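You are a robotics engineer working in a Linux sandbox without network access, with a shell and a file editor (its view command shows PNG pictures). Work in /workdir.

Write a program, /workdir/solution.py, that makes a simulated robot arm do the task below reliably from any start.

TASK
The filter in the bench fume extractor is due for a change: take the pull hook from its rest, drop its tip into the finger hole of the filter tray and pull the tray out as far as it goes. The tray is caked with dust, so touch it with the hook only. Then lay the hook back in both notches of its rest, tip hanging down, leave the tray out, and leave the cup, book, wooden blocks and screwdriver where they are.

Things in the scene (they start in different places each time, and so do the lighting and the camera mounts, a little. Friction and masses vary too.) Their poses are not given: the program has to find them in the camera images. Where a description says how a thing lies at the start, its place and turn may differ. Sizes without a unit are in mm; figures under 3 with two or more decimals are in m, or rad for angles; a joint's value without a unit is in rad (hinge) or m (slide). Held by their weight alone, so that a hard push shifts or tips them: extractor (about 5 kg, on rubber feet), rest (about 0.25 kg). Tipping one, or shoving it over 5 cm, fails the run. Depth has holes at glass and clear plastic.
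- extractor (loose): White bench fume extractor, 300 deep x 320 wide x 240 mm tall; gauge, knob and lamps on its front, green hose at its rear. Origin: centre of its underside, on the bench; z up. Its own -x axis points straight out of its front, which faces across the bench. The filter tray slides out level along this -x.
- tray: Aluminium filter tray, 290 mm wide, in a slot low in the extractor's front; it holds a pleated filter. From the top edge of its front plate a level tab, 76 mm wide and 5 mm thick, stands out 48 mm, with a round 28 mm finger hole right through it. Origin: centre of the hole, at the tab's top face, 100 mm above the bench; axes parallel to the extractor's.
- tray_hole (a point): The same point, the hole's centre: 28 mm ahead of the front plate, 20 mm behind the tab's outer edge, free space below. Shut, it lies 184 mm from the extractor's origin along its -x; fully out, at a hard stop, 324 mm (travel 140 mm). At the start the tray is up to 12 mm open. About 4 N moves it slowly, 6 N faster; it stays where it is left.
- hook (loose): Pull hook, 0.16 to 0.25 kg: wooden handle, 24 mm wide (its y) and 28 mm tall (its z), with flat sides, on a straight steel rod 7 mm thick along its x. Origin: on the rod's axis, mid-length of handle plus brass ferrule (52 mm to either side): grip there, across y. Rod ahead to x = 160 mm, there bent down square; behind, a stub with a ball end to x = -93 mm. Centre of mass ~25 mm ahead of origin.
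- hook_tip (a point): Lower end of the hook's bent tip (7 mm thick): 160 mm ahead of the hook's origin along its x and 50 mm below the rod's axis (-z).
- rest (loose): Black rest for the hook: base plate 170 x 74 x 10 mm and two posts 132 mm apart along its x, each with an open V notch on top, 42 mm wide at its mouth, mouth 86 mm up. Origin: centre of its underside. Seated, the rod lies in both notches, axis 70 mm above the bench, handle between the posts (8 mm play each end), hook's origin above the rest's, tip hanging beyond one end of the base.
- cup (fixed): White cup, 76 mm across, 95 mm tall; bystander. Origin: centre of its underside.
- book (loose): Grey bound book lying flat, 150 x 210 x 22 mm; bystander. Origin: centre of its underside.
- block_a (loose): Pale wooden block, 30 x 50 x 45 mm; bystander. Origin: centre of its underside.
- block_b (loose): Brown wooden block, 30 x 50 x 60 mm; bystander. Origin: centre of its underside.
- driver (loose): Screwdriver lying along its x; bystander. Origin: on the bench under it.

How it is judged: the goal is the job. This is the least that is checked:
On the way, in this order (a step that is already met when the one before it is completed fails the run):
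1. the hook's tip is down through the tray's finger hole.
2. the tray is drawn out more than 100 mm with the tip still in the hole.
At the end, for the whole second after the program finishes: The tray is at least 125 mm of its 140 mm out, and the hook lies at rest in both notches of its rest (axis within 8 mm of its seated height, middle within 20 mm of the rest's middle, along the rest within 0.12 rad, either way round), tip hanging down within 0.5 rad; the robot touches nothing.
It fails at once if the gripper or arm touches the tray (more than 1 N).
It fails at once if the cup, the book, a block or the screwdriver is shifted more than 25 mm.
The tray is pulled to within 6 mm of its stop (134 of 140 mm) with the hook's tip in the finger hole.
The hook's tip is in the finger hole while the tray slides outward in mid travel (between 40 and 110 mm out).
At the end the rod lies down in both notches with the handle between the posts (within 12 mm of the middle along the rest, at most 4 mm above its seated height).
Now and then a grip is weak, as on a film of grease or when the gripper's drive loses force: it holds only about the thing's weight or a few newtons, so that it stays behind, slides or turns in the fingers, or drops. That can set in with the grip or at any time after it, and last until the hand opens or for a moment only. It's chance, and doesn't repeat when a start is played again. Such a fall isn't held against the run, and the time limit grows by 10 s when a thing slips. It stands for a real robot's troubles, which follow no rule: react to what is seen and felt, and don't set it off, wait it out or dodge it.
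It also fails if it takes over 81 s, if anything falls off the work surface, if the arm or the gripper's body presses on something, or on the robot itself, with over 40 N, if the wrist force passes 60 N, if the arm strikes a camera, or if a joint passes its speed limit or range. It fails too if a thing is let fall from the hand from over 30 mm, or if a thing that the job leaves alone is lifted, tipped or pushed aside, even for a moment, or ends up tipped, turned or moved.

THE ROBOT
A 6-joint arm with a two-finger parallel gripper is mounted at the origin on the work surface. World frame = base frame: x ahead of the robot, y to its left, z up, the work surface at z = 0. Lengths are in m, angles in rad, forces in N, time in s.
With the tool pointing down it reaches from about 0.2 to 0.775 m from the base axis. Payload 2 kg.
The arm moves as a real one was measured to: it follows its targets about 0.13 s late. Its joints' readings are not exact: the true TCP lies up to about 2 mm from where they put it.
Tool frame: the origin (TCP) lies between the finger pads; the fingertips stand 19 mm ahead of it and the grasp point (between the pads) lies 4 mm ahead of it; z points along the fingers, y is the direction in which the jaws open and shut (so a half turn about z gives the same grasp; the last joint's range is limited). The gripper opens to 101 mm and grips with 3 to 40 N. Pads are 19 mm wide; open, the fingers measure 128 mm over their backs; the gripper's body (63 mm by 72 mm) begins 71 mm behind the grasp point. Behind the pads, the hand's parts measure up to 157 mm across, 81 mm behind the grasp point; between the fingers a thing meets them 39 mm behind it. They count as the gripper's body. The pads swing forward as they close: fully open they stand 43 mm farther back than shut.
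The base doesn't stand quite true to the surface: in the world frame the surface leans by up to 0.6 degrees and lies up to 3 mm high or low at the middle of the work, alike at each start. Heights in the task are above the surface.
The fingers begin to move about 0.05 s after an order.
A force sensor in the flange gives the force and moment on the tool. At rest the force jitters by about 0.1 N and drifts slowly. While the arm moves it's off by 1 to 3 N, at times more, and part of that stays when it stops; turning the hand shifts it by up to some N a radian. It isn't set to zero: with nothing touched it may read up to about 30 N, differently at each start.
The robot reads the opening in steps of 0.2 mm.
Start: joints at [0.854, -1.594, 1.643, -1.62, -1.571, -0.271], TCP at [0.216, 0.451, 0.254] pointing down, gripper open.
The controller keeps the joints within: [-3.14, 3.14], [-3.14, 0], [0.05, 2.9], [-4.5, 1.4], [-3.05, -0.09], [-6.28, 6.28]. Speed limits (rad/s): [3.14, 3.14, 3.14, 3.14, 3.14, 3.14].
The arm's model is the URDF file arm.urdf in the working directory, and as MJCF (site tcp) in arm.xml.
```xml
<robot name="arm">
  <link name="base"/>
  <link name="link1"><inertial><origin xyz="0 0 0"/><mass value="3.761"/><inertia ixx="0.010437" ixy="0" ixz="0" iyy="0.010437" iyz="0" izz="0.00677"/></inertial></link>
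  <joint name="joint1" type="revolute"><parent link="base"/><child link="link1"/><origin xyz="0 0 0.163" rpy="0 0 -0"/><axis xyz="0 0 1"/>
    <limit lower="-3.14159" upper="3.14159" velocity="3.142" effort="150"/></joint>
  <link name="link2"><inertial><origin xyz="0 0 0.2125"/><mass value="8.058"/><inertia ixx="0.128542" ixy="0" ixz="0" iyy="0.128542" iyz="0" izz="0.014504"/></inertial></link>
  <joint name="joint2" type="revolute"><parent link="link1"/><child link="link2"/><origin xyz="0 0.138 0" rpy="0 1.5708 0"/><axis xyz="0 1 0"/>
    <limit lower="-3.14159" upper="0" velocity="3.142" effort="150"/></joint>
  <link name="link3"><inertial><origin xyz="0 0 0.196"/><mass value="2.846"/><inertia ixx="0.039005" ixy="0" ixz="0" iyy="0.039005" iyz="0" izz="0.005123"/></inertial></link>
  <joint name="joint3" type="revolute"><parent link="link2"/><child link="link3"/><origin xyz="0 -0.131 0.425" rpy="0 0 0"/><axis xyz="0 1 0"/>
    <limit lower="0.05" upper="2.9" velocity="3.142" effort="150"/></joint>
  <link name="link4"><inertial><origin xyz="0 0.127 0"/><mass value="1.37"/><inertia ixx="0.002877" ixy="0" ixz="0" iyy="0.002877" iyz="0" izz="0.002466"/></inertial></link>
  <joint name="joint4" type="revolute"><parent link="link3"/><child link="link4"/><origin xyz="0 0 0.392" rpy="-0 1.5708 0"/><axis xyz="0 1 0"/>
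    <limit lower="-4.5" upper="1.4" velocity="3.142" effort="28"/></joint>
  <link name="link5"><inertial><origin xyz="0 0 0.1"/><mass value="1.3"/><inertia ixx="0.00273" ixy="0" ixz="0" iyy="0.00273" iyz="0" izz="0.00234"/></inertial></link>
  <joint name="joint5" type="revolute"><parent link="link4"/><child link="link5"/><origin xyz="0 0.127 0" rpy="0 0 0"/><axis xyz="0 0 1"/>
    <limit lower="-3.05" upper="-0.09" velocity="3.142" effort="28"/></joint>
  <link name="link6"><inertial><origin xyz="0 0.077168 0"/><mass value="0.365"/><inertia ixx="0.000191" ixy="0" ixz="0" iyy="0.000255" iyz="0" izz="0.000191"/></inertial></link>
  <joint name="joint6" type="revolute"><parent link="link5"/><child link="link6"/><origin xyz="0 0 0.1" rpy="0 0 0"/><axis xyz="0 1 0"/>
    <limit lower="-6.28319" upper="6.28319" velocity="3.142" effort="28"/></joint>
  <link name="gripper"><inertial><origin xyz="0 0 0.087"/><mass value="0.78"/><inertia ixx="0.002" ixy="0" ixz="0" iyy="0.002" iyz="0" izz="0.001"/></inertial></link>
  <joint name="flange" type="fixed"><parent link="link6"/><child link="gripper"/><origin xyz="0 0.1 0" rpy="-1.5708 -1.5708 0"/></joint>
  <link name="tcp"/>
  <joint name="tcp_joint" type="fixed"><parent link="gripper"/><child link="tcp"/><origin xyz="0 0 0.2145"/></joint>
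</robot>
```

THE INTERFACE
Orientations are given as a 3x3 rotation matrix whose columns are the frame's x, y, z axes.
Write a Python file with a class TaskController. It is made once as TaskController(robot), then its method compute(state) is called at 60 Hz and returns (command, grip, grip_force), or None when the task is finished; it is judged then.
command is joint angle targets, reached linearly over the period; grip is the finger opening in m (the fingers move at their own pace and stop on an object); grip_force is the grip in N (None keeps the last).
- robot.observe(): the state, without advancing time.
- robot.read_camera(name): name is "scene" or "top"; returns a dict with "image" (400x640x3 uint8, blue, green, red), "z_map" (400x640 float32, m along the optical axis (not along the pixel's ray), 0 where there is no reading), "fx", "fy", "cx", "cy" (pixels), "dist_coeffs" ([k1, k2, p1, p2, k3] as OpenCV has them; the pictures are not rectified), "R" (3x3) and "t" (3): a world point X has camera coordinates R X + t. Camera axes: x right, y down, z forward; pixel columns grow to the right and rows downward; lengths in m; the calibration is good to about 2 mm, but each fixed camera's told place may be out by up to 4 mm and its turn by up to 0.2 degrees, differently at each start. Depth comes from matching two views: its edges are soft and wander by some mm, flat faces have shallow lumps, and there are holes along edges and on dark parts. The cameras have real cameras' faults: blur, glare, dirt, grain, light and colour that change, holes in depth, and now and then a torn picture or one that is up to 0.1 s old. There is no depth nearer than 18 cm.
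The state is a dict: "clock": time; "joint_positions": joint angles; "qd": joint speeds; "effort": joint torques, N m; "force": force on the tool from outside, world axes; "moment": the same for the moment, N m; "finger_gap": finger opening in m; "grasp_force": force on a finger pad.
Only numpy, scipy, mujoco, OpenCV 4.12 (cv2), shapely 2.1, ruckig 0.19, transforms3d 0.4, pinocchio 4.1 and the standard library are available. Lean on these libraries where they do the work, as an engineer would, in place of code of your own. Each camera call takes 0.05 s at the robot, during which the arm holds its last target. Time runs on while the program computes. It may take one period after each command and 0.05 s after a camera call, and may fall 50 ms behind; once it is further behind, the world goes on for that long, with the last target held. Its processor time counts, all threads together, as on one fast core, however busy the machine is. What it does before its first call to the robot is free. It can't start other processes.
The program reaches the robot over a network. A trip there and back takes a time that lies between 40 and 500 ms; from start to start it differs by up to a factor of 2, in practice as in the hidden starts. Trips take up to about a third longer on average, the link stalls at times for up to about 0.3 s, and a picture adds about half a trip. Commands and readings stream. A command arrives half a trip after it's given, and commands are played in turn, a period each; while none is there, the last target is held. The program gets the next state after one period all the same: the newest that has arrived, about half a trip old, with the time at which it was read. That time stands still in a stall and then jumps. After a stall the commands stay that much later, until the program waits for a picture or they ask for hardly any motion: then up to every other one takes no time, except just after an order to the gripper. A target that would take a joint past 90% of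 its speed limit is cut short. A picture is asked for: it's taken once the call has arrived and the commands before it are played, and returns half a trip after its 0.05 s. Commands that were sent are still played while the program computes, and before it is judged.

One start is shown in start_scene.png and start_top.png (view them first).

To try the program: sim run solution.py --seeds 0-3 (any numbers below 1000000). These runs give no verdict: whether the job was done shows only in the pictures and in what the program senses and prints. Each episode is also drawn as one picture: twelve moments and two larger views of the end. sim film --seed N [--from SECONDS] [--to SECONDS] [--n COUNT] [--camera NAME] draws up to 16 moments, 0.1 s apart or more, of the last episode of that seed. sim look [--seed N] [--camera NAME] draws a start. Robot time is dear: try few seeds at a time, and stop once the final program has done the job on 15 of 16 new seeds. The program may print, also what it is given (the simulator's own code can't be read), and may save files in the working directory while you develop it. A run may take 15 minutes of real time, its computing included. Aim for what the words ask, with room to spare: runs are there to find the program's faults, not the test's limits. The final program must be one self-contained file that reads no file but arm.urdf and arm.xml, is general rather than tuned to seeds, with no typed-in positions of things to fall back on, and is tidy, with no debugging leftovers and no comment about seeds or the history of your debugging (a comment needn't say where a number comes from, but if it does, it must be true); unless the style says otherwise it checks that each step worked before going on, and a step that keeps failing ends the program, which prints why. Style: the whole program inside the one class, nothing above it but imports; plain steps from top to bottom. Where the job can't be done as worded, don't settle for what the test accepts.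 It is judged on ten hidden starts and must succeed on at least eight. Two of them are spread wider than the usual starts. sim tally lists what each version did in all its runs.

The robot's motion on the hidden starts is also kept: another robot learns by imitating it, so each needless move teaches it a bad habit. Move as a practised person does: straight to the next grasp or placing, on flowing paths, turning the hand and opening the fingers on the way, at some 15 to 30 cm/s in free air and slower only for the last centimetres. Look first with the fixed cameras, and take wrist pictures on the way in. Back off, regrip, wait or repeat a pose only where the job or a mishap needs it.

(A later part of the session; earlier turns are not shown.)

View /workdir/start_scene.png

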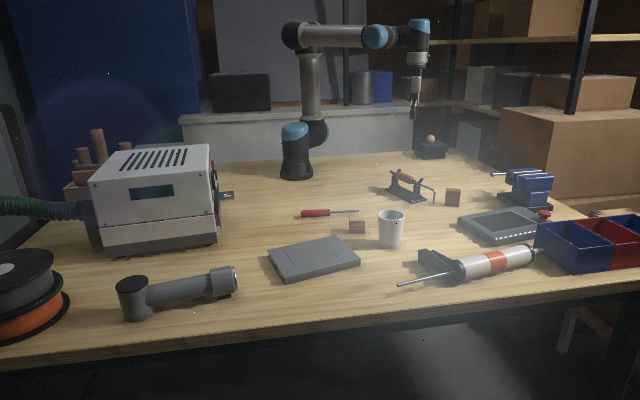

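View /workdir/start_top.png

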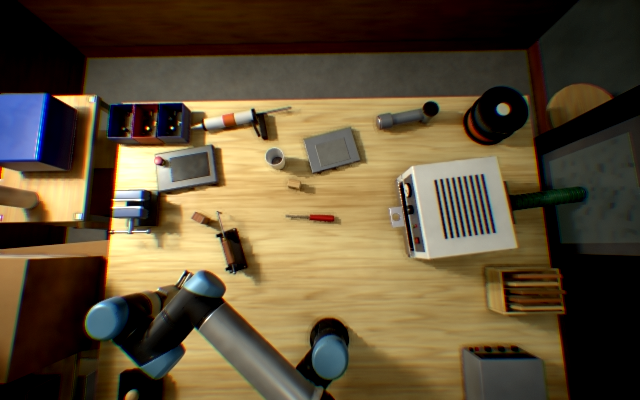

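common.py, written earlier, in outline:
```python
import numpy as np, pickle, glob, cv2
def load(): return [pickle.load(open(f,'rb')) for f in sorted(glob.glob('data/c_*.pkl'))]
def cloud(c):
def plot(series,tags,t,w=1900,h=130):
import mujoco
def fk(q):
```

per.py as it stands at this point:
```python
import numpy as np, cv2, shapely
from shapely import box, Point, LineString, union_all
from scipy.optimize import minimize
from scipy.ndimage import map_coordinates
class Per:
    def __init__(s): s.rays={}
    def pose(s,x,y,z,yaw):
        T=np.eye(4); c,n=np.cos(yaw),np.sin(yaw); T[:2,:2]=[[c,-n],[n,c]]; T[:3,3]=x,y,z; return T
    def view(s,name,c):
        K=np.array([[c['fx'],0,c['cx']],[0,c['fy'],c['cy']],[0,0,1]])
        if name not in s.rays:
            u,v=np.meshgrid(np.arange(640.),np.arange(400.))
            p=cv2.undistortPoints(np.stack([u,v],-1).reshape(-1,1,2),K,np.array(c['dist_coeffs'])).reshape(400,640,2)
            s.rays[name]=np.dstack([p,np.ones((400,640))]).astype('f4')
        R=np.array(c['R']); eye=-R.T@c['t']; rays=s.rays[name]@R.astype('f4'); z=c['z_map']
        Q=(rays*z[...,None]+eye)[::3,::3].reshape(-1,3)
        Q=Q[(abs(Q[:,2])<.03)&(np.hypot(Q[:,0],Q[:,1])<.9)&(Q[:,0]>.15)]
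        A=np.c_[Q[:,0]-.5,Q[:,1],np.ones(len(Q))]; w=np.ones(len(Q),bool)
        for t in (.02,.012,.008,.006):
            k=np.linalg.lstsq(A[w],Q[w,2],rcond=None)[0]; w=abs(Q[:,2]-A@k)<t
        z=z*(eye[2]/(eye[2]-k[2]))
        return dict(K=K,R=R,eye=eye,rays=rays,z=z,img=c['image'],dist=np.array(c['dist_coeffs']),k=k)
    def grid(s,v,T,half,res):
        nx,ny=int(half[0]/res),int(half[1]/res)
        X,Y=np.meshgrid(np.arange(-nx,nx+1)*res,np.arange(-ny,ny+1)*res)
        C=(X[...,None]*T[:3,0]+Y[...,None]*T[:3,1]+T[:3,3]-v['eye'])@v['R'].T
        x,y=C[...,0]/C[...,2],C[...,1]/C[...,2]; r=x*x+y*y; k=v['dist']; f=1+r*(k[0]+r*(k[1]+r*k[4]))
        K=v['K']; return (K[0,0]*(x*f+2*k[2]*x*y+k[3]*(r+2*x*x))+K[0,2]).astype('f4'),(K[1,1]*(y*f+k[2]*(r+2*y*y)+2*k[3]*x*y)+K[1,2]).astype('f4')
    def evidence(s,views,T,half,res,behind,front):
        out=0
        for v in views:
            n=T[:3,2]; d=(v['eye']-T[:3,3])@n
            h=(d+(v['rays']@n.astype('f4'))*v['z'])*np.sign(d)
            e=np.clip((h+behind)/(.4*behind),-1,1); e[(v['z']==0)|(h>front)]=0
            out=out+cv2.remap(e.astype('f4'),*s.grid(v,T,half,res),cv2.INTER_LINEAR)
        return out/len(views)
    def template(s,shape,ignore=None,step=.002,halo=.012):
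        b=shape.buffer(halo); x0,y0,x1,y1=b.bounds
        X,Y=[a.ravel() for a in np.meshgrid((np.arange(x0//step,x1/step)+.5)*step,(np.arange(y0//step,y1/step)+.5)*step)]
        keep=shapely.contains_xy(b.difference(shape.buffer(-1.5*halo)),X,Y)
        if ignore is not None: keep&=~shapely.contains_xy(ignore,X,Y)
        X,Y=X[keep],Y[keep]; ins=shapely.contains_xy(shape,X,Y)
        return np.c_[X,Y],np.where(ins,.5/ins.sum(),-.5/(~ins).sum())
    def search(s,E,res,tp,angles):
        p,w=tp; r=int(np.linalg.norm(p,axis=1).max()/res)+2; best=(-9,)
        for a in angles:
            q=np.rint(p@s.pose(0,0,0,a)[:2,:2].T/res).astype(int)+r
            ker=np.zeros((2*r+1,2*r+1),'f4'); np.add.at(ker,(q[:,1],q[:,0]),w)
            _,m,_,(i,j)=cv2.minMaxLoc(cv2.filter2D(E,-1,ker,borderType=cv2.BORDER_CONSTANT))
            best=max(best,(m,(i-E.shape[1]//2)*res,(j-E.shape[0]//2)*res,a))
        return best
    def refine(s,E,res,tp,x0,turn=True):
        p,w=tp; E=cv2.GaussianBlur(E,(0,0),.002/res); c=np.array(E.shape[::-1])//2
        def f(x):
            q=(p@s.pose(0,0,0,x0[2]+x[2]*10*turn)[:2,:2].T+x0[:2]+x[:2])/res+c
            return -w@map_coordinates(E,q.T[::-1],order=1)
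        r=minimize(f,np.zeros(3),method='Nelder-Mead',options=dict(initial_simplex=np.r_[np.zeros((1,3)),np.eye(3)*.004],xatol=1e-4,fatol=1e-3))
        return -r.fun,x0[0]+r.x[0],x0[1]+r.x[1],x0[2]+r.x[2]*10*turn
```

```bash
cd /workdir; cat > solution.py <<'E'
from collections import deque
from types import SimpleNamespace

import cv2
import mujoco
import numpy as np
import shapely
from scipy.ndimage import map_coordinates
from scipy.optimize import minimize
from scipy.spatial.transform import Rotation


class TaskController:
    """Pulls the extractor's filter tray out with the hook and lays the hook back in its rest.

    Poses are 4x4 matrices in the world frame; lengths are in m and angles in rad. The steps
    are generators: each `yield` sends one command to the robot.
    """

    RATE = 60
    TRIES = 5

    # Sizes of the things.
    TIP_AHEAD = 0.160
    TIP_DROP = 0.050
    SEAT_HEIGHT = 0.070
    TAB_HEIGHT = 0.100
    EXTRACTOR_HEIGHT = 0.240
    HOLE_SHUT = 0.184           # from the extractor's origin to the hole
    HOLE_PLAY = 0.0105          # hole's radius less the tip's
    TRAVEL = 0.140

    # Motion.
    FAST, MEDIUM, SLOW = 0.27, 0.16, 0.06
    PULL, CREEP = 0.07, 0.009
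    TURN_RATE = 1.4
    BLEND = 0.4                 # s over which one straight leg flows into the next
    HOVER = 0.078               # rod above the tab, tip clear of it
    DIPPED = 0.018              # rod above the tab, tip through the hole
    OPENING = 0.056
    GRIP_FORCE = 32.0

    # Moments at the flange in N m: 1 N along the rod gives about 0.24.
    TOUCH_MOMENT = 0.25
    SNAG_MOMENT = 0.7
    SLIDING_MOMENT = 0.8
    STOP_MOMENT = 2.1
    JAM_MOMENT = 4.0

    class Dropped(Exception):
        """The hook has left the fingers."""

    def __init__(self, robot):
        cv2.setNumThreads(1)
        self.robot = robot
        self.model = mujoco.MjModel.from_xml_path("arm.xml")
        self.data = mujoco.MjData(self.model)
        self.make_templates()
        self.pixel_rays = {}
        self.blend = np.hanning(int(self.BLEND * self.RATE) + 2)[1:-1]
        self.blend /= self.blend.sum()
        self.wrenches = deque(maxlen=12)
        self.opening = self.OPENING
        self.holding = False
        self.tray_out = False
        self.steps = self.job()

    def compute(self, state):
        self.state = state
        self.tcp = self.forward(state["joint_positions"])
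        self.wrenches.append(np.array([state["force"], state["moment"]]) @ self.tcp[:3, :3])
        try:
            next(self.steps)
        except StopIteration:
            return None
        except RuntimeError as reason:
            print(f"Stopped: {reason}.")
            return None
        return self.joints, self.opening, self.GRIP_FORCE

    # ------------------------------------------------------------------ the job

    def job(self):
        self.joints = np.array(self.state["joint_positions"])
        self.home = self.tcp
        self.halt()
        self.find_things()
        hook = self.seat
        for _ in range(self.TRIES):
            self.left_upright = False
            try:
                yield from self.take_hook(hook)
                if self.holding and self.grip_roll == 0 and not self.tray_out:
                    yield from self.pull_tray()
                if self.holding:
                    yield from self.put_back()
            except self.Dropped:
                print("The hook slipped out of the fingers.")
                self.holding = False
                self.opening = self.OPENING
            yield from self.clear_the_view()
            hook, seated = self.look_over()
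            if seated and self.tray_out:
                print("Done: the tray is out and the hook is back in its rest.")
                return
        raise RuntimeError(f"the job is still not done after {self.TRIES} grips of the hook")

    def find_things(self):
        """Finds the hook in its rest, the extractor and the finger hole from above."""
        for _ in range(4):
            top = self.look("top")
            seat = self.find_seat(top, self.frame(0.45, 0, self.SEAT_HEIGHT), (0.35, 0.7), np.pi)
            extractor = self.find_extractor(top)
            if seat is None or extractor is None:
                continue
            self.shut = extractor @ self.frame(-self.HOLE_SHUT, 0, self.TAB_HEIGHT)
            hole = self.find_hole(top, self.shut, 0.02)
            if hole is None:
                continue
            ajar = np.clip(-self.offset(self.shut, hole)[0], 0.002, 0.010)
            self.shut = hole @ self.frame(ajar)
            self.seat, self.hole = seat, hole
            self.first_top, self.first_seat = top, seat
            self.top = None
            return
        raise RuntimeError("cannot find the hook in its rest, the extractor or the finger hole")

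    def take_hook(self, hook):
        """Grips the handle and lifts the hook clear; `holding` tells whether that worked."""
        opening = self.choose_grip(hook)
        hand = hook @ self.hold
        self.opening = opening
        yield from self.go(self.raised(hand @ self.frame(z=-0.10), 0.17), self.FAST)
        yield from self.go(hand @ self.frame(z=-0.025), self.MEDIUM)
        yield from self.go(hand, self.SLOW * 1.3)
        yield from self.wait(0.6 * self.BLEND)
        for _ in range(2):
            self.opening = 0.0
            yield from self.wait(1.0, until=self.grip_is_firm)
            if self.grip_is_firm():
                break
            print("The grip is not firm: opening again.")
            self.opening = opening
            yield from self.wait(1.0, until=lambda: self.state["finger_gap"] > opening - 0.005)
        else:
            yield from self.go(hand @ self.frame(z=-0.08), self.MEDIUM)
            return
        self.holding = True

        if np.linalg.norm(self.offset(self.seat, hook)) < 0.03:
            yield from self.go(self.shifted(hand, z=0.02), self.SLOW * 1.5)
            yield from self.go(self.raised(hand, 0.225), self.FAST)
        else:
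            yield from self.lift_from_elsewhere(hook)

    def lift_from_elsewhere(self, hook):
        """Lifts a fallen hook out of the hole or from under the tab, to above the extractor."""
        ends = [self.offset(self.hole, hook @ self.frame(x)) for x in (-0.093, self.TIP_AHEAD)]
        if ends[1][2] > -0.015:
            hook = hook @ self.frame(0.004, 0, 0.06)
        else:
            under = max([x + 0.035 for x, y, _ in ends if abs(y) < 0.17] + [0])
            hook = self.shifted(hook, z=0.03)
            yield from self.carry(hook, self.SLOW * 1.5)
            hook = self.shifted(hook, *(-under * self.hole[:3, 0]))
        yield from self.carry(hook, self.SLOW * 1.5)
        yield from self.carry(self.raised(hook, 0.3), self.FAST)

    def pull_tray(self):
        """Drops the tip into the hole and draws the tray to its stop."""
        sidesteps = [0.0, 0.008, -0.008, 0.0]
        for _ in range(len(sidesteps)):
            hover = self.hole @ self.frame(-self.TIP_AHEAD - 0.004, sidesteps[0], self.HOVER)
            if np.linalg.norm((hover @ self.hold - self.aim)[:3, 3]) > 0.05:
                yield from self.carry(hover @ self.frame(-0.02, 0, 0.012), self.FAST)
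            yield from self.carry(hover, self.MEDIUM * 0.7)
            hook, hole = yield from self.inspect()
            if self.has_slipped(hook, 0.2) or not self.grip_is_firm():
                print("The hook has slipped in the fingers: taking it back for a new grip.")
                self.adopt(hook)
                yield from self.go(self.raised(self.aim, 0.24), self.MEDIUM)
                return
            if self.has_slipped(hook):
                self.adopt(hook)

            # Hook and hole were seen in one picture, so the camera's own error cancels.
            nominal = self.aim @ np.linalg.inv(self.hold)
            along, _, up = self.offset(self.hole, hole) - self.offset(nominal, hook)
            dipped = self.hole @ self.frame(along - self.TIP_AHEAD, sidesteps[0], self.DIPPED + up)
            if not (yield from self.dip(dipped)):
                print("The tip landed on the tab: trying to one side.")
                sidesteps.pop(0)
                continue
            self.tray_out = yield from self.draw(dipped, along)
            if self.tray_out:
                if not (yield from self.lift_out()):
                    yield from self.regain_hook()
                return
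            print("The pull did not end at the stop: looking at the hook and the tray.")
            hook, hole = yield from self.inspect()
            self.hole = self.hole @ self.frame(self.offset(self.hole, hole)[0])
            if self.has_slipped(hook) or not self.grip_is_firm() or not (yield from self.lift_out()):
                yield from self.regain_hook()
                return
        raise RuntimeError("cannot get the tip into the finger hole and the tray to its stop")

    def dip(self, dipped):
        """Lowers the tip through the hole; backs up and returns False if it meets the tab."""
        self.tare()

        def touching():
            return self.pitch_moment(dipped) > self.TOUCH_MOMENT

        def through():
            return self.offset(dipped @ self.hold, self.tcp) @ self.hold[2, :3] < 0.02

        blocked = ((yield from self.carry(dipped @ self.frame(z=0.046), self.SLOW, touching))
                   or (yield from self.carry(dipped, self.SLOW, touching)))
        if not blocked:
            yield from self.wait(1.0, until=lambda: touching() or through())
        if blocked or touching():
            self.halt()
            yield from self.carry(dipped @ self.frame(z=self.HOVER - self.DIPPED), self.SLOW * 1.5)
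            return False
        return True

    def draw(self, dipped, along):
        """Pulls the tray out; True once its stop is felt where it should be."""
        stroke = self.TRAVEL + self.offset(self.shut, self.hole)[0] + self.HOLE_PLAY
        start = (dipped @ self.hold)[:3, 3]
        felt = SimpleNamespace(out=0.0, unloaded=0.0, stop=False)

        def pull_ends():
            out = (start - self.tcp[:3, 3]) @ dipped[:3, 0]
            moment = self.pitch_moment(dipped)
            pulling = 2 * self.HOLE_PLAY < out < stroke - 0.015
            if pulling and moment < self.SLIDING_MOMENT:
                felt.unloaded += out - felt.out
            else:
                felt.unloaded = 0.0
            felt.out = out
            felt.stop = moment > self.STOP_MOMENT and abs(out - stroke) < 0.014
            return (felt.stop or felt.unloaded > 0.005 or moment > self.JAM_MOMENT
                    or not self.grip_is_firm())

        for distance, speed in ((stroke - 0.006, self.PULL), (stroke + 0.018, self.CREEP)):
            if (yield from self.carry(dipped @ self.frame(-distance), speed, pull_ends)):
                break
        self.hole = self.hole @ self.frame(min(0.0, self.HOLE_PLAY - felt.out))
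        return felt.stop

    def lift_out(self):
        """Eases the tip off the hole's edge and lifts it out; False if it stays caught."""
        hook = self.aim @ np.linalg.inv(self.hold) @ self.frame(0.012, 0, 0.002)
        yield from self.carry(hook, self.SLOW)

        def caught():
            risen = self.tcp[2, 3] - (hook @ self.hold)[2, 3]
            return not self.grip_is_firm() or (risen > 0.012 and
                                               self.pitch_moment(hook) > self.SNAG_MOMENT)

        if not (yield from self.carry(hook @ self.frame(z=0.085), self.MEDIUM * 0.8, caught)):
            return True
        yield from self.carry(hook, self.SLOW * 1.5)
        return False

    def regain_hook(self):
        """With a poor grip at the tray: hangs the hook from the tab, or else tilts it out."""
        print("The grip has given way at the tray.")
        self.adopt((yield from self.inspect())[0])
        edge = self.hole @ self.frame(-0.020, 0, 0.005)
        arc = [edge @ self.frame(pitch=-slope) @ self.frame(-0.145) for slope in (0, 0.2, 0.41)]
        if self.has_room(arc[-1]):
            for hook in arc:
                yield from self.go(self.raised(hook @ self.hold, 0.024), self.SLOW * 1.3)
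            yield from self.release()
        else:
            hook = self.aim @ np.linalg.inv(self.hold)
            tilted = hook @ self.frame(self.hold[0, 3], 0, 0.09, pitch=-0.7)
            yield from self.carry(tilted @ self.frame(-self.hold[0, 3]), self.SLOW)
            yield from self.show_hook()

    def put_back(self):
        """Lays the hook in the notches; one gripped on its side is rolled part of the way down."""
        lean = -np.sign(self.grip_roll) * self.seat[:3, 1]
        limit = 0.66 if lean @ (self.shut - self.seat)[:3, 3] > 0 else 0.9
        roll = np.clip(self.grip_roll, -limit, limit) - self.grip_roll
        for _ in range(3):
            if self.hold[0, 3] < -0.048:
                raise RuntimeError("the hook has slid too far in the fingers to be laid in its rest")
            above = [self.seat @ self.frame(z=z, roll=roll) for z in (0.13, 0.085, 0.02, 0.0015)]
            gap = self.state["finger_gap"]
            yield from self.carry(above[0], self.FAST)
            yield from self.carry(above[1], self.MEDIUM)
            self.tare()

            def disturbed():
                early = self.tcp[2, 3] - (above[-1] @ self.hold)[2, 3] > 0.006
                pressed = abs(self.pitch_moment(self.seat)) > 0.6 or self.load()[0][2] > 9
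                return early and (pressed or abs(self.state["finger_gap"] - gap) > 0.004)

            if not ((yield from self.carry(above[2], self.MEDIUM, disturbed))
                    or (yield from self.carry(above[3], self.SLOW * 0.8, disturbed))
                    or (yield from self.wait(self.BLEND, until=disturbed))):
                self.left_upright = roll == 0
                yield from self.release(settle=0)
                return
            print("The hook met something on the way down: looking at how it is held.")
            self.halt()
            yield from self.go(self.raised(self.aim, 0.24), self.MEDIUM)
            if self.grip_roll == 0:
                yield from self.show_hook()
        raise RuntimeError("cannot lower the hook into its rest")

    def show_hook(self):
        """Holds the hook side-on to the scene camera and notes how it lies in the fingers."""
        hand = self.shut @ self.frame(-0.3, 0, 0.15) @ self.square_hold
        yield from self.go(hand, self.FAST)
        self.adopt((yield from self.inspect())[0])

    def release(self, settle=BLEND):
        yield from self.wait(settle)
        self.holding = False
        self.opening = self.grip_opening
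        wide = self.grip_opening - 0.014
        if not (yield from self.wait(1.5, until=lambda: self.state["finger_gap"] > wide)):
            raise RuntimeError("the fingers do not open")
        yield from self.go(self.aim @ self.frame(z=-0.07), self.MEDIUM)

    def clear_the_view(self):
        """Takes the hand back to where it started, out of the cameras' way."""
        if np.linalg.norm(self.offset(self.seat, self.aim)[:2]) > 0.1:
            yield from self.go(self.raised(self.aim, 0.2), self.FAST)
        heading = np.arctan2(self.aim[1, 0], self.aim[0, 0])
        yield from self.go(self.frame(*self.home[:3, 3], yaw=heading, roll=np.pi), self.FAST)
        yield from self.wait(self.BLEND)

    def look_over(self):
        """Checks the tray and the hook; returns the hook's pose and whether it is seated."""
        for attempt in range(4):
            self.top = top = self.look("top")
            hole = self.find_hole(top, self.shut @ self.frame(-self.TRAVEL / 2), 0.09)
            if hole is None:
                continue
            self.hole = hole
            out = -self.offset(self.shut, hole)[0]
            self.tray_out = self.tray_out and out > self.TRAVEL - 0.012
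            seat = self.find_seat(top, self.seat, (0.04, 0.04), 0.3)
            if seat is not None and self.lies_level(top, seat):
                self.seat = seat
                roll = 0 if self.left_upright else self.find_roll(top, self.look("scene"), seat)
                return seat @ self.frame(roll=roll), abs(roll) < 0.3
            if self.left_upright and attempt == 0:
                continue
            hook = self.find_fallen_hook(top)
            if hook is not None:
                self.find_rest(top)
                roll = self.find_roll(top, self.look("scene"), hook)
                square = np.round(roll / (np.pi / 2)) * np.pi / 2
                return hook @ self.frame(roll=square if abs(roll - square) < 0.45 else roll), False
        raise RuntimeError("cannot see the hook or the tray's tab")

    # ------------------------------------------------------------------ the grip

    def choose_grip(self, hook):
        """Sets `hold`, the hand's pose in the hook's frame; returns the opening to come in with."""
        roll = np.arctan2(hook[2, 1], hook[2, 2])
        self.grip_roll = 0 if abs(roll) < 1.0 else -np.round(roll / (np.pi / 2)) * np.pi / 2
        sink = max(0.002, 0.021 - hook[2, 3])
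        down = self.frame(roll=self.grip_roll) @ self.frame(z=sink, roll=np.pi)

        def wrist_turn(hold):
            relative = self.aim[:3, :3].T @ (hook @ hold)[:3, :3]
            turn = np.arctan2(relative[1, 0], relative[0, 0])
            return abs(turn) + 10 * (abs(self.joints[5] + turn) > np.pi)

        self.square_hold = min(down, down @ self.frame(yaw=np.pi), key=wrist_turn)
        options = [(self.frame(x) @ self.square_hold, opening)
                   for opening in (self.OPENING, 0.042) for x in (0, 0.014, 0.026, -0.014, -0.028)]
        if self.top is not None:
            options.sort(key=lambda option: self.in_the_way(hook @ option[0], option[1]) // 3)
            if self.in_the_way(hook @ options[0][0], options[0][1]) > 20:
                raise RuntimeError("there is no room for the fingers round the hook's handle")
        self.hold, self.grip_opening = options[0]
        if not 0.2 < np.hypot(*(hook @ self.hold)[:2, 3]) < 0.8:
            raise RuntimeError("the hook is out of reach")
        return self.grip_opening

    def in_the_way(self, hand, opening):
        """Counts the depth readings where the fingers or the gripper's body would be."""
        points = self.top.points[self.top.height > 0.014]
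        x, y, z = ((points - hand[:3, 3]) @ hand[:3, :3]).T
        x, y = abs(x), abs(y)
        fingers = (x < 0.015) & (y > 0.021) & (y < opening / 2 + 0.018) & (z < 0.018)
        linkage = (x < 0.02) & (y < opening / 2 + 0.028) & (z < -0.025)
        body = (x < 0.04) & (y < 0.045) & (z < -0.06)
        return np.count_nonzero((fingers | linkage | body) & (z > -0.2))

    def has_room(self, hook):
        """Whether the bench was bare under the handle and the stub of a hook in this pose."""
        top = self.first_top
        x, y, z = ((top.points[top.height > 0.012] - hook[:3, 3]) @ hook[:3, :3]).T
        fingers = (abs(x - self.hold[0, 3]) < 0.02) & (abs(y) < 0.045)
        handle = (x > -0.105) & (x < 0.06) & (abs(y) < 0.022)
        return np.count_nonzero((fingers | handle) & (z > -0.022)) < 4

    def grip_is_firm(self):
        return 0.020 < self.state["finger_gap"] < 0.031 and self.state["grasp_force"] > 15

    def has_slipped(self, hook, turn=0.05):
        """Whether the hook, as seen, is turned or shifted by more than the camera can be wrong."""
        change = self.hold @ np.linalg.inv(self.aim) @ hook
        return abs(change[2, 0]) > turn or abs(change[0, 3]) > 0.012 or abs(change[2, 3]) > 0.014

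    def adopt(self, hook):
        self.hold = np.linalg.inv(hook) @ self.aim

    def tare(self):
        self.bias = np.mean(self.wrenches, axis=0)

    def load(self):
        """Force and moment since the last tare, in world axes, with brief spikes left out."""
        return (np.median(list(self.wrenches)[-5:], axis=0) - self.bias) @ self.tcp[:3, :3].T

    def pitch_moment(self, hook):
        """Positive when the hook's tip is pushed up or held back in a pull."""
        return -self.load()[1] @ hook[:3, 1]

    # ------------------------------------------------------------------ moving

    def carry(self, hook, speed, guard=None):
        return (yield from self.go(hook @ self.hold, speed, guard))

    def go(self, goal, speed, guard=None):
        """Runs the aim straight to the goal, the hand flowing after it; True if the guard halts it."""
        start = self.aim
        shift = goal[:3, 3] - start[:3, 3]
        turn = Rotation.from_matrix(goal[:3, :3] @ start[:3, :3].T).as_rotvec()
        duration = max(np.linalg.norm(shift) / speed, np.linalg.norm(turn) / self.TURN_RATE)
        for share in np.linspace(0, 1, int(duration * self.RATE) + 2)[1:]:
            if guard and guard():
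                self.halt()
                return True
            self.aim = self.shifted(start, *(share * shift))
            self.aim[:3, :3] = cv2.Rodrigues(share * turn)[0] @ start[:3, :3]
            yield from self.tick()
        return False

    def wait(self, duration, until=None):
        """Keeps the aim where it is; True if `until` came true first."""
        for _ in range(int(duration * self.RATE)):
            if until and until():
                return True
            yield from self.tick()
        return False

    def tick(self):
        if self.holding and self.state["finger_gap"] < 0.003:
            raise self.Dropped
        self.aims.append(self.aim)
        pose = np.tensordot(self.blend, np.array(self.aims), 1)
        u, _, vt = np.linalg.svd(pose[:3, :3])
        pose[:3, :3] = u @ vt
        self.joints = self.inverse(pose, self.joints)
        yield

    def halt(self):
        """Makes the pose last commanded the aim."""
        self.aim = self.forward(self.joints)
        self.aims = deque([self.aim] * len(self.blend), maxlen=len(self.blend))

    def forward(self, joints):
        self.data.qpos[:] = joints
        mujoco.mj_kinematics(self.model, self.data)
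        pose = np.eye(4)
        pose[:3, :3] = self.data.site("tcp").xmat.reshape(3, 3)
        pose[:3, 3] = self.data.site("tcp").xpos
        return pose

    def inverse(self, pose, joints):
        jacobian = np.zeros((6, 6))
        start = joints
        for _ in range(3):
            now = self.forward(joints)
            mujoco.mj_comPos(self.model, self.data)
            mujoco.mj_jacSite(self.model, self.data, jacobian[:3], jacobian[3:], 0)
            turn = Rotation.from_matrix(pose[:3, :3] @ now[:3, :3].T).as_rotvec()
            error = np.r_[pose[:3, 3] - now[:3, 3], turn]
            joints = joints + jacobian.T @ np.linalg.solve(
                jacobian @ jacobian.T + 1e-5 * np.eye(6), error)
        low, high = self.model.jnt_range.T
        if (np.any(joints < low + 0.02) or np.any(joints > high - 0.02)
                or abs(joints - start).max() * self.RATE > 4):
            raise RuntimeError("the arm cannot follow the path within its joints' limits")
        return joints

    @staticmethod
    def frame(x=0.0, y=0.0, z=0.0, yaw=0.0, pitch=0.0, roll=0.0):
        pose = np.eye(4)
        pose[:3, :3] = Rotation.from_euler("ZYX", [yaw, pitch, roll]).as_matrix()
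        pose[:3, 3] = x, y, z
        return pose

    @staticmethod
    def shifted(pose, x=0.0, y=0.0, z=0.0):
        """The pose moved along the world's axes."""
        pose = pose.copy()
        pose[:3, 3] += x, y, z
        return pose

    def raised(self, pose, height):
        return self.shifted(pose, z=max(0.0, height - pose[2, 3]))

    @staticmethod
    def offset(base, pose):
        """Where the pose lies in the base's frame."""
        return (pose[:3, 3] - base[:3, 3]) @ base[:3, :3]

    # ------------------------------------------------------------------ finding things

    def find_seat(self, top, near, reach, turn):
        """The pose of the hook lying in its rest, or None."""
        score, pose = self.match(top, self.on_plane(top, 0.04, 0.03), near @ self.frame(z=0.006),
                                 self.seated_template, reach, turn)
        return pose @ self.frame(z=-0.006) if score > 0.45 else None

    def find_rest(self, top):
        """Updates the seat's pose from the posts of the empty rest, if they show."""
        score, pose = self.match(top, self.on_plane(top, 0.04, 0.03), self.seat @ self.frame(z=0.006),
                                 self.posts_template, (0.04, 0.04), 0.4)
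        if score > 0.3:
            self.seat = pose @ self.frame(z=-0.006)

    def find_extractor(self, top):
        """The extractor's pose, from its top face; its front is turned to the bench's middle."""
        for side in (-1, 1):
            near = self.frame(0.5, side * 0.45, self.EXTRACTOR_HEIGHT, yaw=side * np.pi / 2)
            score, pose = self.match(top, self.on_plane(top, 0.014, 0.025), near,
                                     self.extractor_template, (0.3, 0.3), 0.7, cell=0.008)
            if score > 0.45:
                return pose @ self.frame(z=-self.EXTRACTOR_HEIGHT)
        return None

    def find_hole(self, view, near, reach, least=0.45):
        score, pose = self.match(view, self.on_plane(view, 0.045, 0.03), near,
                                 self.tab_template, (reach, 0.025), 0, cell=0.002)
        return pose if score > least else None

    def inspect(self):
        """Stops and finds the held hook and the hole in one picture from the side."""
        yield from self.wait(self.BLEND + 0.1)
        hook = self.aim @ np.linalg.inv(self.square_hold)
        plane = hook @ self.frame(roll=np.pi / 2)
        for _ in range(4):
            scene = self.look("scene")
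            x, _, z = np.moveaxis((scene.points - hook[:3, 3]) @ hook[:3, :3], -1, 0)
            gripper = (abs(x) < 0.02 + 0.025 * (z > 0.05)) & (z > 0.02)
            near_plane = self.on_plane(scene, 0.05, 0.035)
            score, seen = self.match(scene, lambda plane: near_plane(plane) * ~gripper,
                                     plane @ self.frame(yaw=-0.5), self.side_template, (0.08, 0.08), 1.0)
            if score > 0.25:
                break
            yield from self.tick()
        else:
            raise RuntimeError("cannot see the hook in the fingers")
        hole = self.find_hole(scene, self.hole, 0.03, least=0.25)
        if hole is None:
            return seen @ self.frame(roll=-np.pi / 2), self.hole
        # So shallow a view tells little about the hole's distance: use only its line of sight.
        sight = hole[:3, 3] - scene.eye
        stretch = (self.hole - hole)[:3, 3] @ hole[:3, 1] / (sight @ hole[:3, 1])
        return seen @ self.frame(roll=-np.pi / 2), self.shifted(hole, *(stretch * sight))

    def handle_line(self, top, hook):
        """Height and upward slope of the handle's axis from the depth on its top, or None."""
        x, y, z = ((top.points[top.height > 0.01] - hook[:3, 3]) @ hook[:3, :3]).T
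        on_top = (x > -0.044) & (x < 0.034) & (abs(y) < 0.007) & (abs(z) < 0.07)
        if np.count_nonzero(on_top) < 15:
            return None
        x, z = x[on_top], z[on_top]
        keep = np.ones(len(x), bool)
        for _ in range(3):
            slope, rise = np.polyfit(x[keep], z[keep], 1)
            miss = abs(z - rise - slope * x)
            keep = miss <= max(0.005, np.median(miss))
        return rise - 0.013, np.arctan(slope)

    def lies_level(self, top, seat):
        line = self.handle_line(top, seat)
        return line is not None and abs(line[0]) < 0.007 and abs(line[1]) < 0.12

    def find_fallen_hook(self, top):
        """The hook's pose, but for its roll, from what is new since the first picture; or None."""
        first = self.first_top
        grow = np.ones((3, 3), np.uint8)
        x, y, z = np.moveaxis((first.points - self.first_seat[:3, 3]) @ self.first_seat[:3, :3], -1, 0)
        vacated = (x > -0.11) & (x < 0.18) & (abs(y) < 0.05)
        ground = cv2.dilate(cv2.medianBlur(np.where(vacated, 0, first.height), 3), grow)
        old_lines = cv2.dilate(np.where(vacated, -1, self.thin_lines(first)), grow)
        x, y, z = np.moveaxis((top.points - self.hole[:3, 3]) @ self.hole[:3, :3], -1, 0)
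        tray = (((x > 0.02) & (abs(y) < 0.16)) | ((x > -0.026) & (abs(y) < 0.044))) & (z < 0.006)
        new = np.clip((top.height - ground - 0.011) / 0.006, -1, 1)
        new = np.maximum(new, np.minimum(self.thin_lines(top), -old_lines))
        new[top.depth == 0] = np.maximum(new[top.depth == 0], -0.3)
        new[tray | (top.height > 0.2)] = -0.3

        score, hook = self.match(top, lambda _: new, self.frame(0.5, 0.1, 0.04),
                                 self.hook_template, (0.35, 0.5), np.pi)
        if score < 0.3:
            return None
        # The sight lines through the match meet the hook at its true height.
        points = top.points[(new > 0.5) & (top.depth > 0)]
        for _ in range(2):
            sight = hook[:3, 3] - top.eye
            sight /= np.linalg.norm(sight)
            rays = points - top.eye
            close = np.linalg.norm(np.cross(rays, sight), axis=1) < 0.015
            if not close.any():
                return None
            hook = self.shifted(hook, *(top.eye + sight * (np.median(rays[close] @ sight) + 0.011)
                                        - hook[:3, 3]))
            line = self.handle_line(top, hook)
            if line is None:
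                return None
            hook = hook @ self.frame(z=line[0], pitch=-line[1])
            score, hook = self.match(top, lambda _: new, hook, self.hook_template, (0.012, 0.012), 0.1)
        pitch = -np.arcsin(hook[2, 0])
        return self.frame(*hook[:2, 3], max(hook[2, 3], 0.012), pitch=pitch * (abs(pitch) > 0.07),
                          yaw=np.arctan2(hook[1, 0], hook[0, 0]))

    def find_roll(self, top, scene, hook):
        """The turn about the rod at which the bent tip shows in both pictures."""
        rolls = np.radians(np.arange(-180, 180, 5))
        reach = np.linspace(0.014, self.TIP_DROP, 10)
        tips = np.stack([np.full((len(rolls), len(reach)), self.TIP_AHEAD),
                         np.outer(np.sin(rolls), reach), -np.outer(np.cos(rolls), reach)], -1)
        tips = tips @ hook[:3, :3].T + hook[:3, 3]
        rod = np.outer(np.linspace(0.08, self.TIP_AHEAD, 20), hook[:3, 0]) + hook[:3, 3]
        scores = np.where(tips[:, -1, 2] < -0.012, -np.inf, -0.3 * abs(rolls))
        for view in (top, scene):
            lines = self.thin_lines(view)
            tip_pixels, rod_pixels = self.project(view, tips), self.project(view, rod)
            # Only pixels that are in sight and off the rod itself tell about the tip.
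            distance = (tips - view.eye) @ view.rotation[2]
            depth = self.sample(view.depth, tip_pixels, order=0)
            off_rod = np.linalg.norm(tip_pixels[:, :, None] - rod_pixels, axis=-1).min(-1) > 2
            length = np.linalg.norm(tip_pixels[:, -1] - tip_pixels[:, 0], axis=-1)
            weight = (off_rod & ((depth == 0) | (depth > distance - 0.04))) * length[:, None] / 10
            shifts = np.mgrid[-3:4, -3:4].reshape(2, -1).T
            scores += np.max([(self.sample(lines, tip_pixels + shift) * weight).sum(1)
                              + self.sample(lines, rod_pixels + shift).sum() - 0.2 * shift @ shift
                              for shift in shifts], axis=0)
        roll = rolls[np.argmax(scores)]
        return roll if abs(roll) > 0.2 else 0.0

    # ------------------------------------------------------------------ pictures

    def look(self, name):
        """Takes a picture, with its depth scaled so that the bench lies at height zero."""
        shot = self.robot.read_camera(name)
        view = SimpleNamespace(
            image=shot["image"], rotation=np.array(shot["R"]), distortion=np.array(shot["dist_coeffs"]),
            lens=np.array([[shot["fx"], 0, shot["cx"]], [0, shot["fy"], shot["cy"]], [0, 0, 1]]))
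        view.eye = -view.rotation.T @ shot["t"]
        if name not in self.pixel_rays:
            rows, columns = shot["z_map"].shape
            pixels = np.mgrid[:columns, :rows].T.reshape(-1, 1, 2).astype(np.float32)
            flat = cv2.undistortPoints(pixels, view.lens, view.distortion).reshape(rows, columns, 2)
            self.pixel_rays[name] = np.dstack([flat, np.ones((rows, columns), np.float32)])
        rays = self.pixel_rays[name] @ view.rotation.astype(np.float32)

        bench = (rays[::4, ::4] * shot["z_map"][::4, ::4, None] + view.eye).reshape(-1, 3)
        bench = bench[(abs(bench[:, 2]) < 0.03) & (bench[:, 0] > 0.15) & (np.hypot(*bench.T[:2]) < 0.9)]
        terms = np.c_[bench[:, 0] - 0.5, bench[:, 1], np.ones(len(bench))]
        keep = np.ones(len(bench), bool)
        for tolerance in (0.02, 0.012, 0.008, 0.006):
            plane = np.linalg.lstsq(terms[keep], bench[keep, 2], rcond=None)[0]
            keep = abs(bench[:, 2] - terms @ plane) < tolerance
        view.depth = shot["z_map"] * np.float32(view.eye[2] / (view.eye[2] - plane[2]))
        view.points = rays * view.depth[..., None] + view.eye.astype(np.float32)
        x, y, z = np.moveaxis(view.points, -1, 0)
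        view.height = ((z - plane[0] * (x - 0.5) - plane[1] * y) * (view.depth > 0)).astype(np.float32)
        return view

    @staticmethod
    def project(view, points):
        """Pixel columns and rows of world points."""
        x, y, z = np.moveaxis((points - view.eye) @ view.rotation.T, -1, 0)
        x, y = x / z, y / z
        k1, k2, p1, p2, k3 = view.distortion
        r2 = x * x + y * y
        radial = 1 + r2 * (k1 + r2 * (k2 + r2 * k3))
        bent = np.stack([x * radial + 2 * p1 * x * y + p2 * (r2 + 2 * x * x),
                         y * radial + 2 * p2 * x * y + p1 * (r2 + 2 * y * y)], -1)
        return bent * view.lens.diagonal()[:2] + view.lens[:2, 2]

    @staticmethod
    def sample(image, pixels, order=1):
        return map_coordinates(image, [pixels[..., 1], pixels[..., 0]], order=order)

    @staticmethod
    def on_plane(view, behind, ahead):
        """Rates each pixel for a plane: 1 on it, -1 seen through it, 0 hidden or without depth."""
        def rate(plane):
            normal = plane[:3, 2] * np.sign((view.eye - plane[:3, 3]) @ plane[:3, 2])
            height = view.points @ normal.astype(np.float32) - np.float32(plane[:3, 3] @ normal)
            rating = np.clip((height + behind) / (0.4 * behind), -1, 1)
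            return rating * ((view.depth > 0) & (height < ahead))
        return rate

    @staticmethod
    def thin_lines(view):
        """Rates each pixel from -1 to 1 for being on something thin, unlike what is round it."""
        shade = np.log(cv2.GaussianBlur(view.image.astype(np.float32), (0, 0), 0.6) + 10)
        around = np.log(cv2.medianBlur(view.image, 9).astype(np.float32) + 10)
        contrast = np.linalg.norm(shade - around, axis=-1)
        grain = np.median(contrast[(view.depth > 0) & (abs(view.height) < 0.005)])
        return np.clip(contrast / (2.5 * grain + 0.05) - 1, -1, 1).astype(np.float32)

    def match(self, view, rate, plane, template, reach, turn, cell=0.004):
        """Fits an outline in the plane's x and y, within reach and turn; returns score and pose."""
        points, weights = template
        rating = rate(plane).astype(np.float32)
        radius = np.linalg.norm(points, axis=1).max()

        def flattened(pose, half_size, step):
            nx, ny = (np.array(half_size) / step).astype(int)
            y, x = np.mgrid[-ny:ny + 1, -nx:nx + 1] * step
            world = x[..., None] * pose[:3, 0] + y[..., None] * pose[:3, 1] + pose[:3, 3]
            pixels = self.project(view, world).astype(np.float32)
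            return cv2.remap(rating, pixels, None, cv2.INTER_LINEAR), np.array([nx, ny])

        def turned(angle):
            return points @ np.array([[np.cos(angle), np.sin(angle)], [-np.sin(angle), np.cos(angle)]])

        pad = int(radius / cell) + 2
        flat, middle = flattened(plane, np.array(reach) + pad * cell, cell)
        best = (-np.inf,)
        for angle in np.linspace(-turn, turn, 2 * int(np.ceil(turn / 0.09)) + 1):
            kernel = np.zeros((2 * pad + 1, 2 * pad + 1), np.float32)
            column, row = (np.rint(turned(angle) / cell).astype(int) + pad).T
            np.add.at(kernel, (row, column), weights)
            _, score, _, where = cv2.minMaxLoc(cv2.matchTemplate(flat, kernel, cv2.TM_CCORR))
            best = max(best, (score, *((np.array(where) + pad - middle) * cell), angle))
        pose = plane @ self.frame(best[1], best[2], yaw=best[3])

        step = cell / 3
        flat, middle = flattened(pose, abs(points).max(0) + 0.025, step)
        flat = cv2.GaussianBlur(flat, (0, 0), 0.002 / step)
        lever = (turn > 0) / radius
        fit = minimize(lambda p: -weights @ self.sample(flat, (turned(p[2] * lever) + p[:2]) / step + middle),
                       np.zeros(3), method="Nelder-Mead",
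                       options=dict(initial_simplex=np.eye(4, 3) * 0.004, xatol=2e-4, fatol=1e-3))
        return -fit.fun, pose @ self.frame(*fit.x[:2], yaw=fit.x[2] * lever)

    def make_templates(self):
        """Outlines as points with weights: positive inside, negative in a band outside."""
        def template(shapes, ignore=shapely.Polygon(), step=0.0019, band=0.012):
            shape = shapely.union_all(shapes)
            region = shape.buffer(band) - shape.buffer(-1.5 * band) - ignore
            count = int(np.abs(region.bounds).max() / step) + 1
            points = np.mgrid[-count:count + 1, -count:count + 1].reshape(2, -1).T * step
            points = points[shapely.contains_xy(region, *points.T)]
            inside = shapely.contains_xy(shape, *points.T)
            return points, np.where(inside, 0.5 / inside.sum(), -0.5 / (~inside).sum())

        box = shapely.box
        rod = box(-0.093, -0.005, 0.164, 0.005)
        ferrule = box(0.040, -0.009, 0.052, 0.009)
        handle = box(-0.052, -0.0125, 0.042, 0.0125)
        posts = [box(x - 0.005, -0.026, x + 0.005, 0.026) for x in (-0.066, 0.066)]
        tab = box(-0.020, -0.038, 0.040, 0.038) - shapely.Point(0, 0).buffer(0.014)
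        self.seated_template = template([rod, handle, *posts])
        self.posts_template = template(posts)
        self.hook_template = template([rod, ferrule, handle])
        self.side_template = template([rod, ferrule, box(-0.052, -0.016, 0.042, 0.016),
                                       box(0.155, -self.TIP_DROP, 0.165, 0)])
        self.tab_template = template([tab], ignore=box(0.020, -1, 1, 1))
        self.extractor_template = template([box(-0.15, -0.16, 0.15, 0.16)], step=0.0037)
E
cat > off.py <<'E'
from common import *
import time, importlib, solution
class Stub:
    def __init__(s): s.p={}
    def read_camera(s,n): return s.p[n]
def mk():
    r=Stub(); c=solution.TaskController(r); m=c.match; c.scores=[]
    def match(*a,**k):
        o=m(*a,**k); c.scores.append(round(float(o[0]),2)); return o
    c.match=match; return r,c
def desc(T):
    from scipy.spatial.transform import Rotation
    return None if T is None else np.r_[T[:3,3]*1000,Rotation.from_matrix(T[:3,:3]).as_euler('ZYX',degrees=True)].round(1)
def overlay(c,v,H,size=130,z=3):
    pts=np.array([[-.093,0,0],[-.052,0,0],[0,0,0],[.052,0,0],[.16,0,0],[.16,0,-.05]])@H[:3,:3].T+H[:3,3]; px=c.project(v,pts)
    ce=np.rint(px[3]).astype(int); o=ce-size//2; im=cv2.resize(v.image[o[1]:o[1]+size,o[0]:o[0]+size],None,fx=z,fy=z,interpolation=2)
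    im=np.clip(im*(140/np.median(im[...,1])),0,255).astype('u1')
    for p in px: cv2.circle(im,np.rint((p-o+.5)*z-.5).astype(int),3,(0,255,0),1)
    return im
E
cat > t4.py <<'E'
from off import *
for d in load():
  for k in range(3):
    r,c=mk(); r.p['top']=d['top'][k]; t=time.process_time(); c.find_things(); t=time.process_time()-t
    ex=c.find_extractor(c.first_top)
    roll=c.find_roll(c.first_top,(r.p.update(scene=d['scene'][k]),c.look('scene'))[1],c.seat)
    print(desc(c.seat)[[0,1,3]],desc(c.hole)[[0,1,3]],(c.offset(ex,c.hole)[:2]*1000+[184,0]).round(1),c.scores[:3],np.array(c.handle_line(c.first_top,c.seat)),round(t,2),roll)
  print()
ims=[]
for f in sorted(glob.glob('data/x_*')):
    b=pickle.load(open(f,'rb')); r,c=mk(); P=b['pics']; r.p['top']=P[0][2]; c.find_things(); col=[]
    r.p['scene']=P[-3][2]
    for k in (-2,-1):
        r.p['top']=P[k][2]; c.left_upright=False; c.scores=[]; s0=c.seat; t=time.process_time()
        try: H,se=c.look_over()
        except RuntimeError as e: print(f,e,c.scores); col+=[np.zeros((390,390,3),'u1')]*2; continue
        print(f[:14],desc(H),se,c.scores,(c.offset(s0,c.seat)*1000).round(1),(c.offset(c.shut,c.hole)*1000).round(1),round(time.process_time()-t,2))
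        col+=[overlay(c,c.top,H),overlay(c,c.look('scene'),H)]
        c.joints=P[k][4]; c.halt(); c.choose_grip(H); print('    grip',c.hold[:3,3],c.grip_opening,c.grip_roll,c.in_the_way(H@c.hold,c.grip_opening))
    ims.append(np.vstack(col))
cv2.imwrite('a.png',np.hstack(ims))
E
python3 t4.py
```

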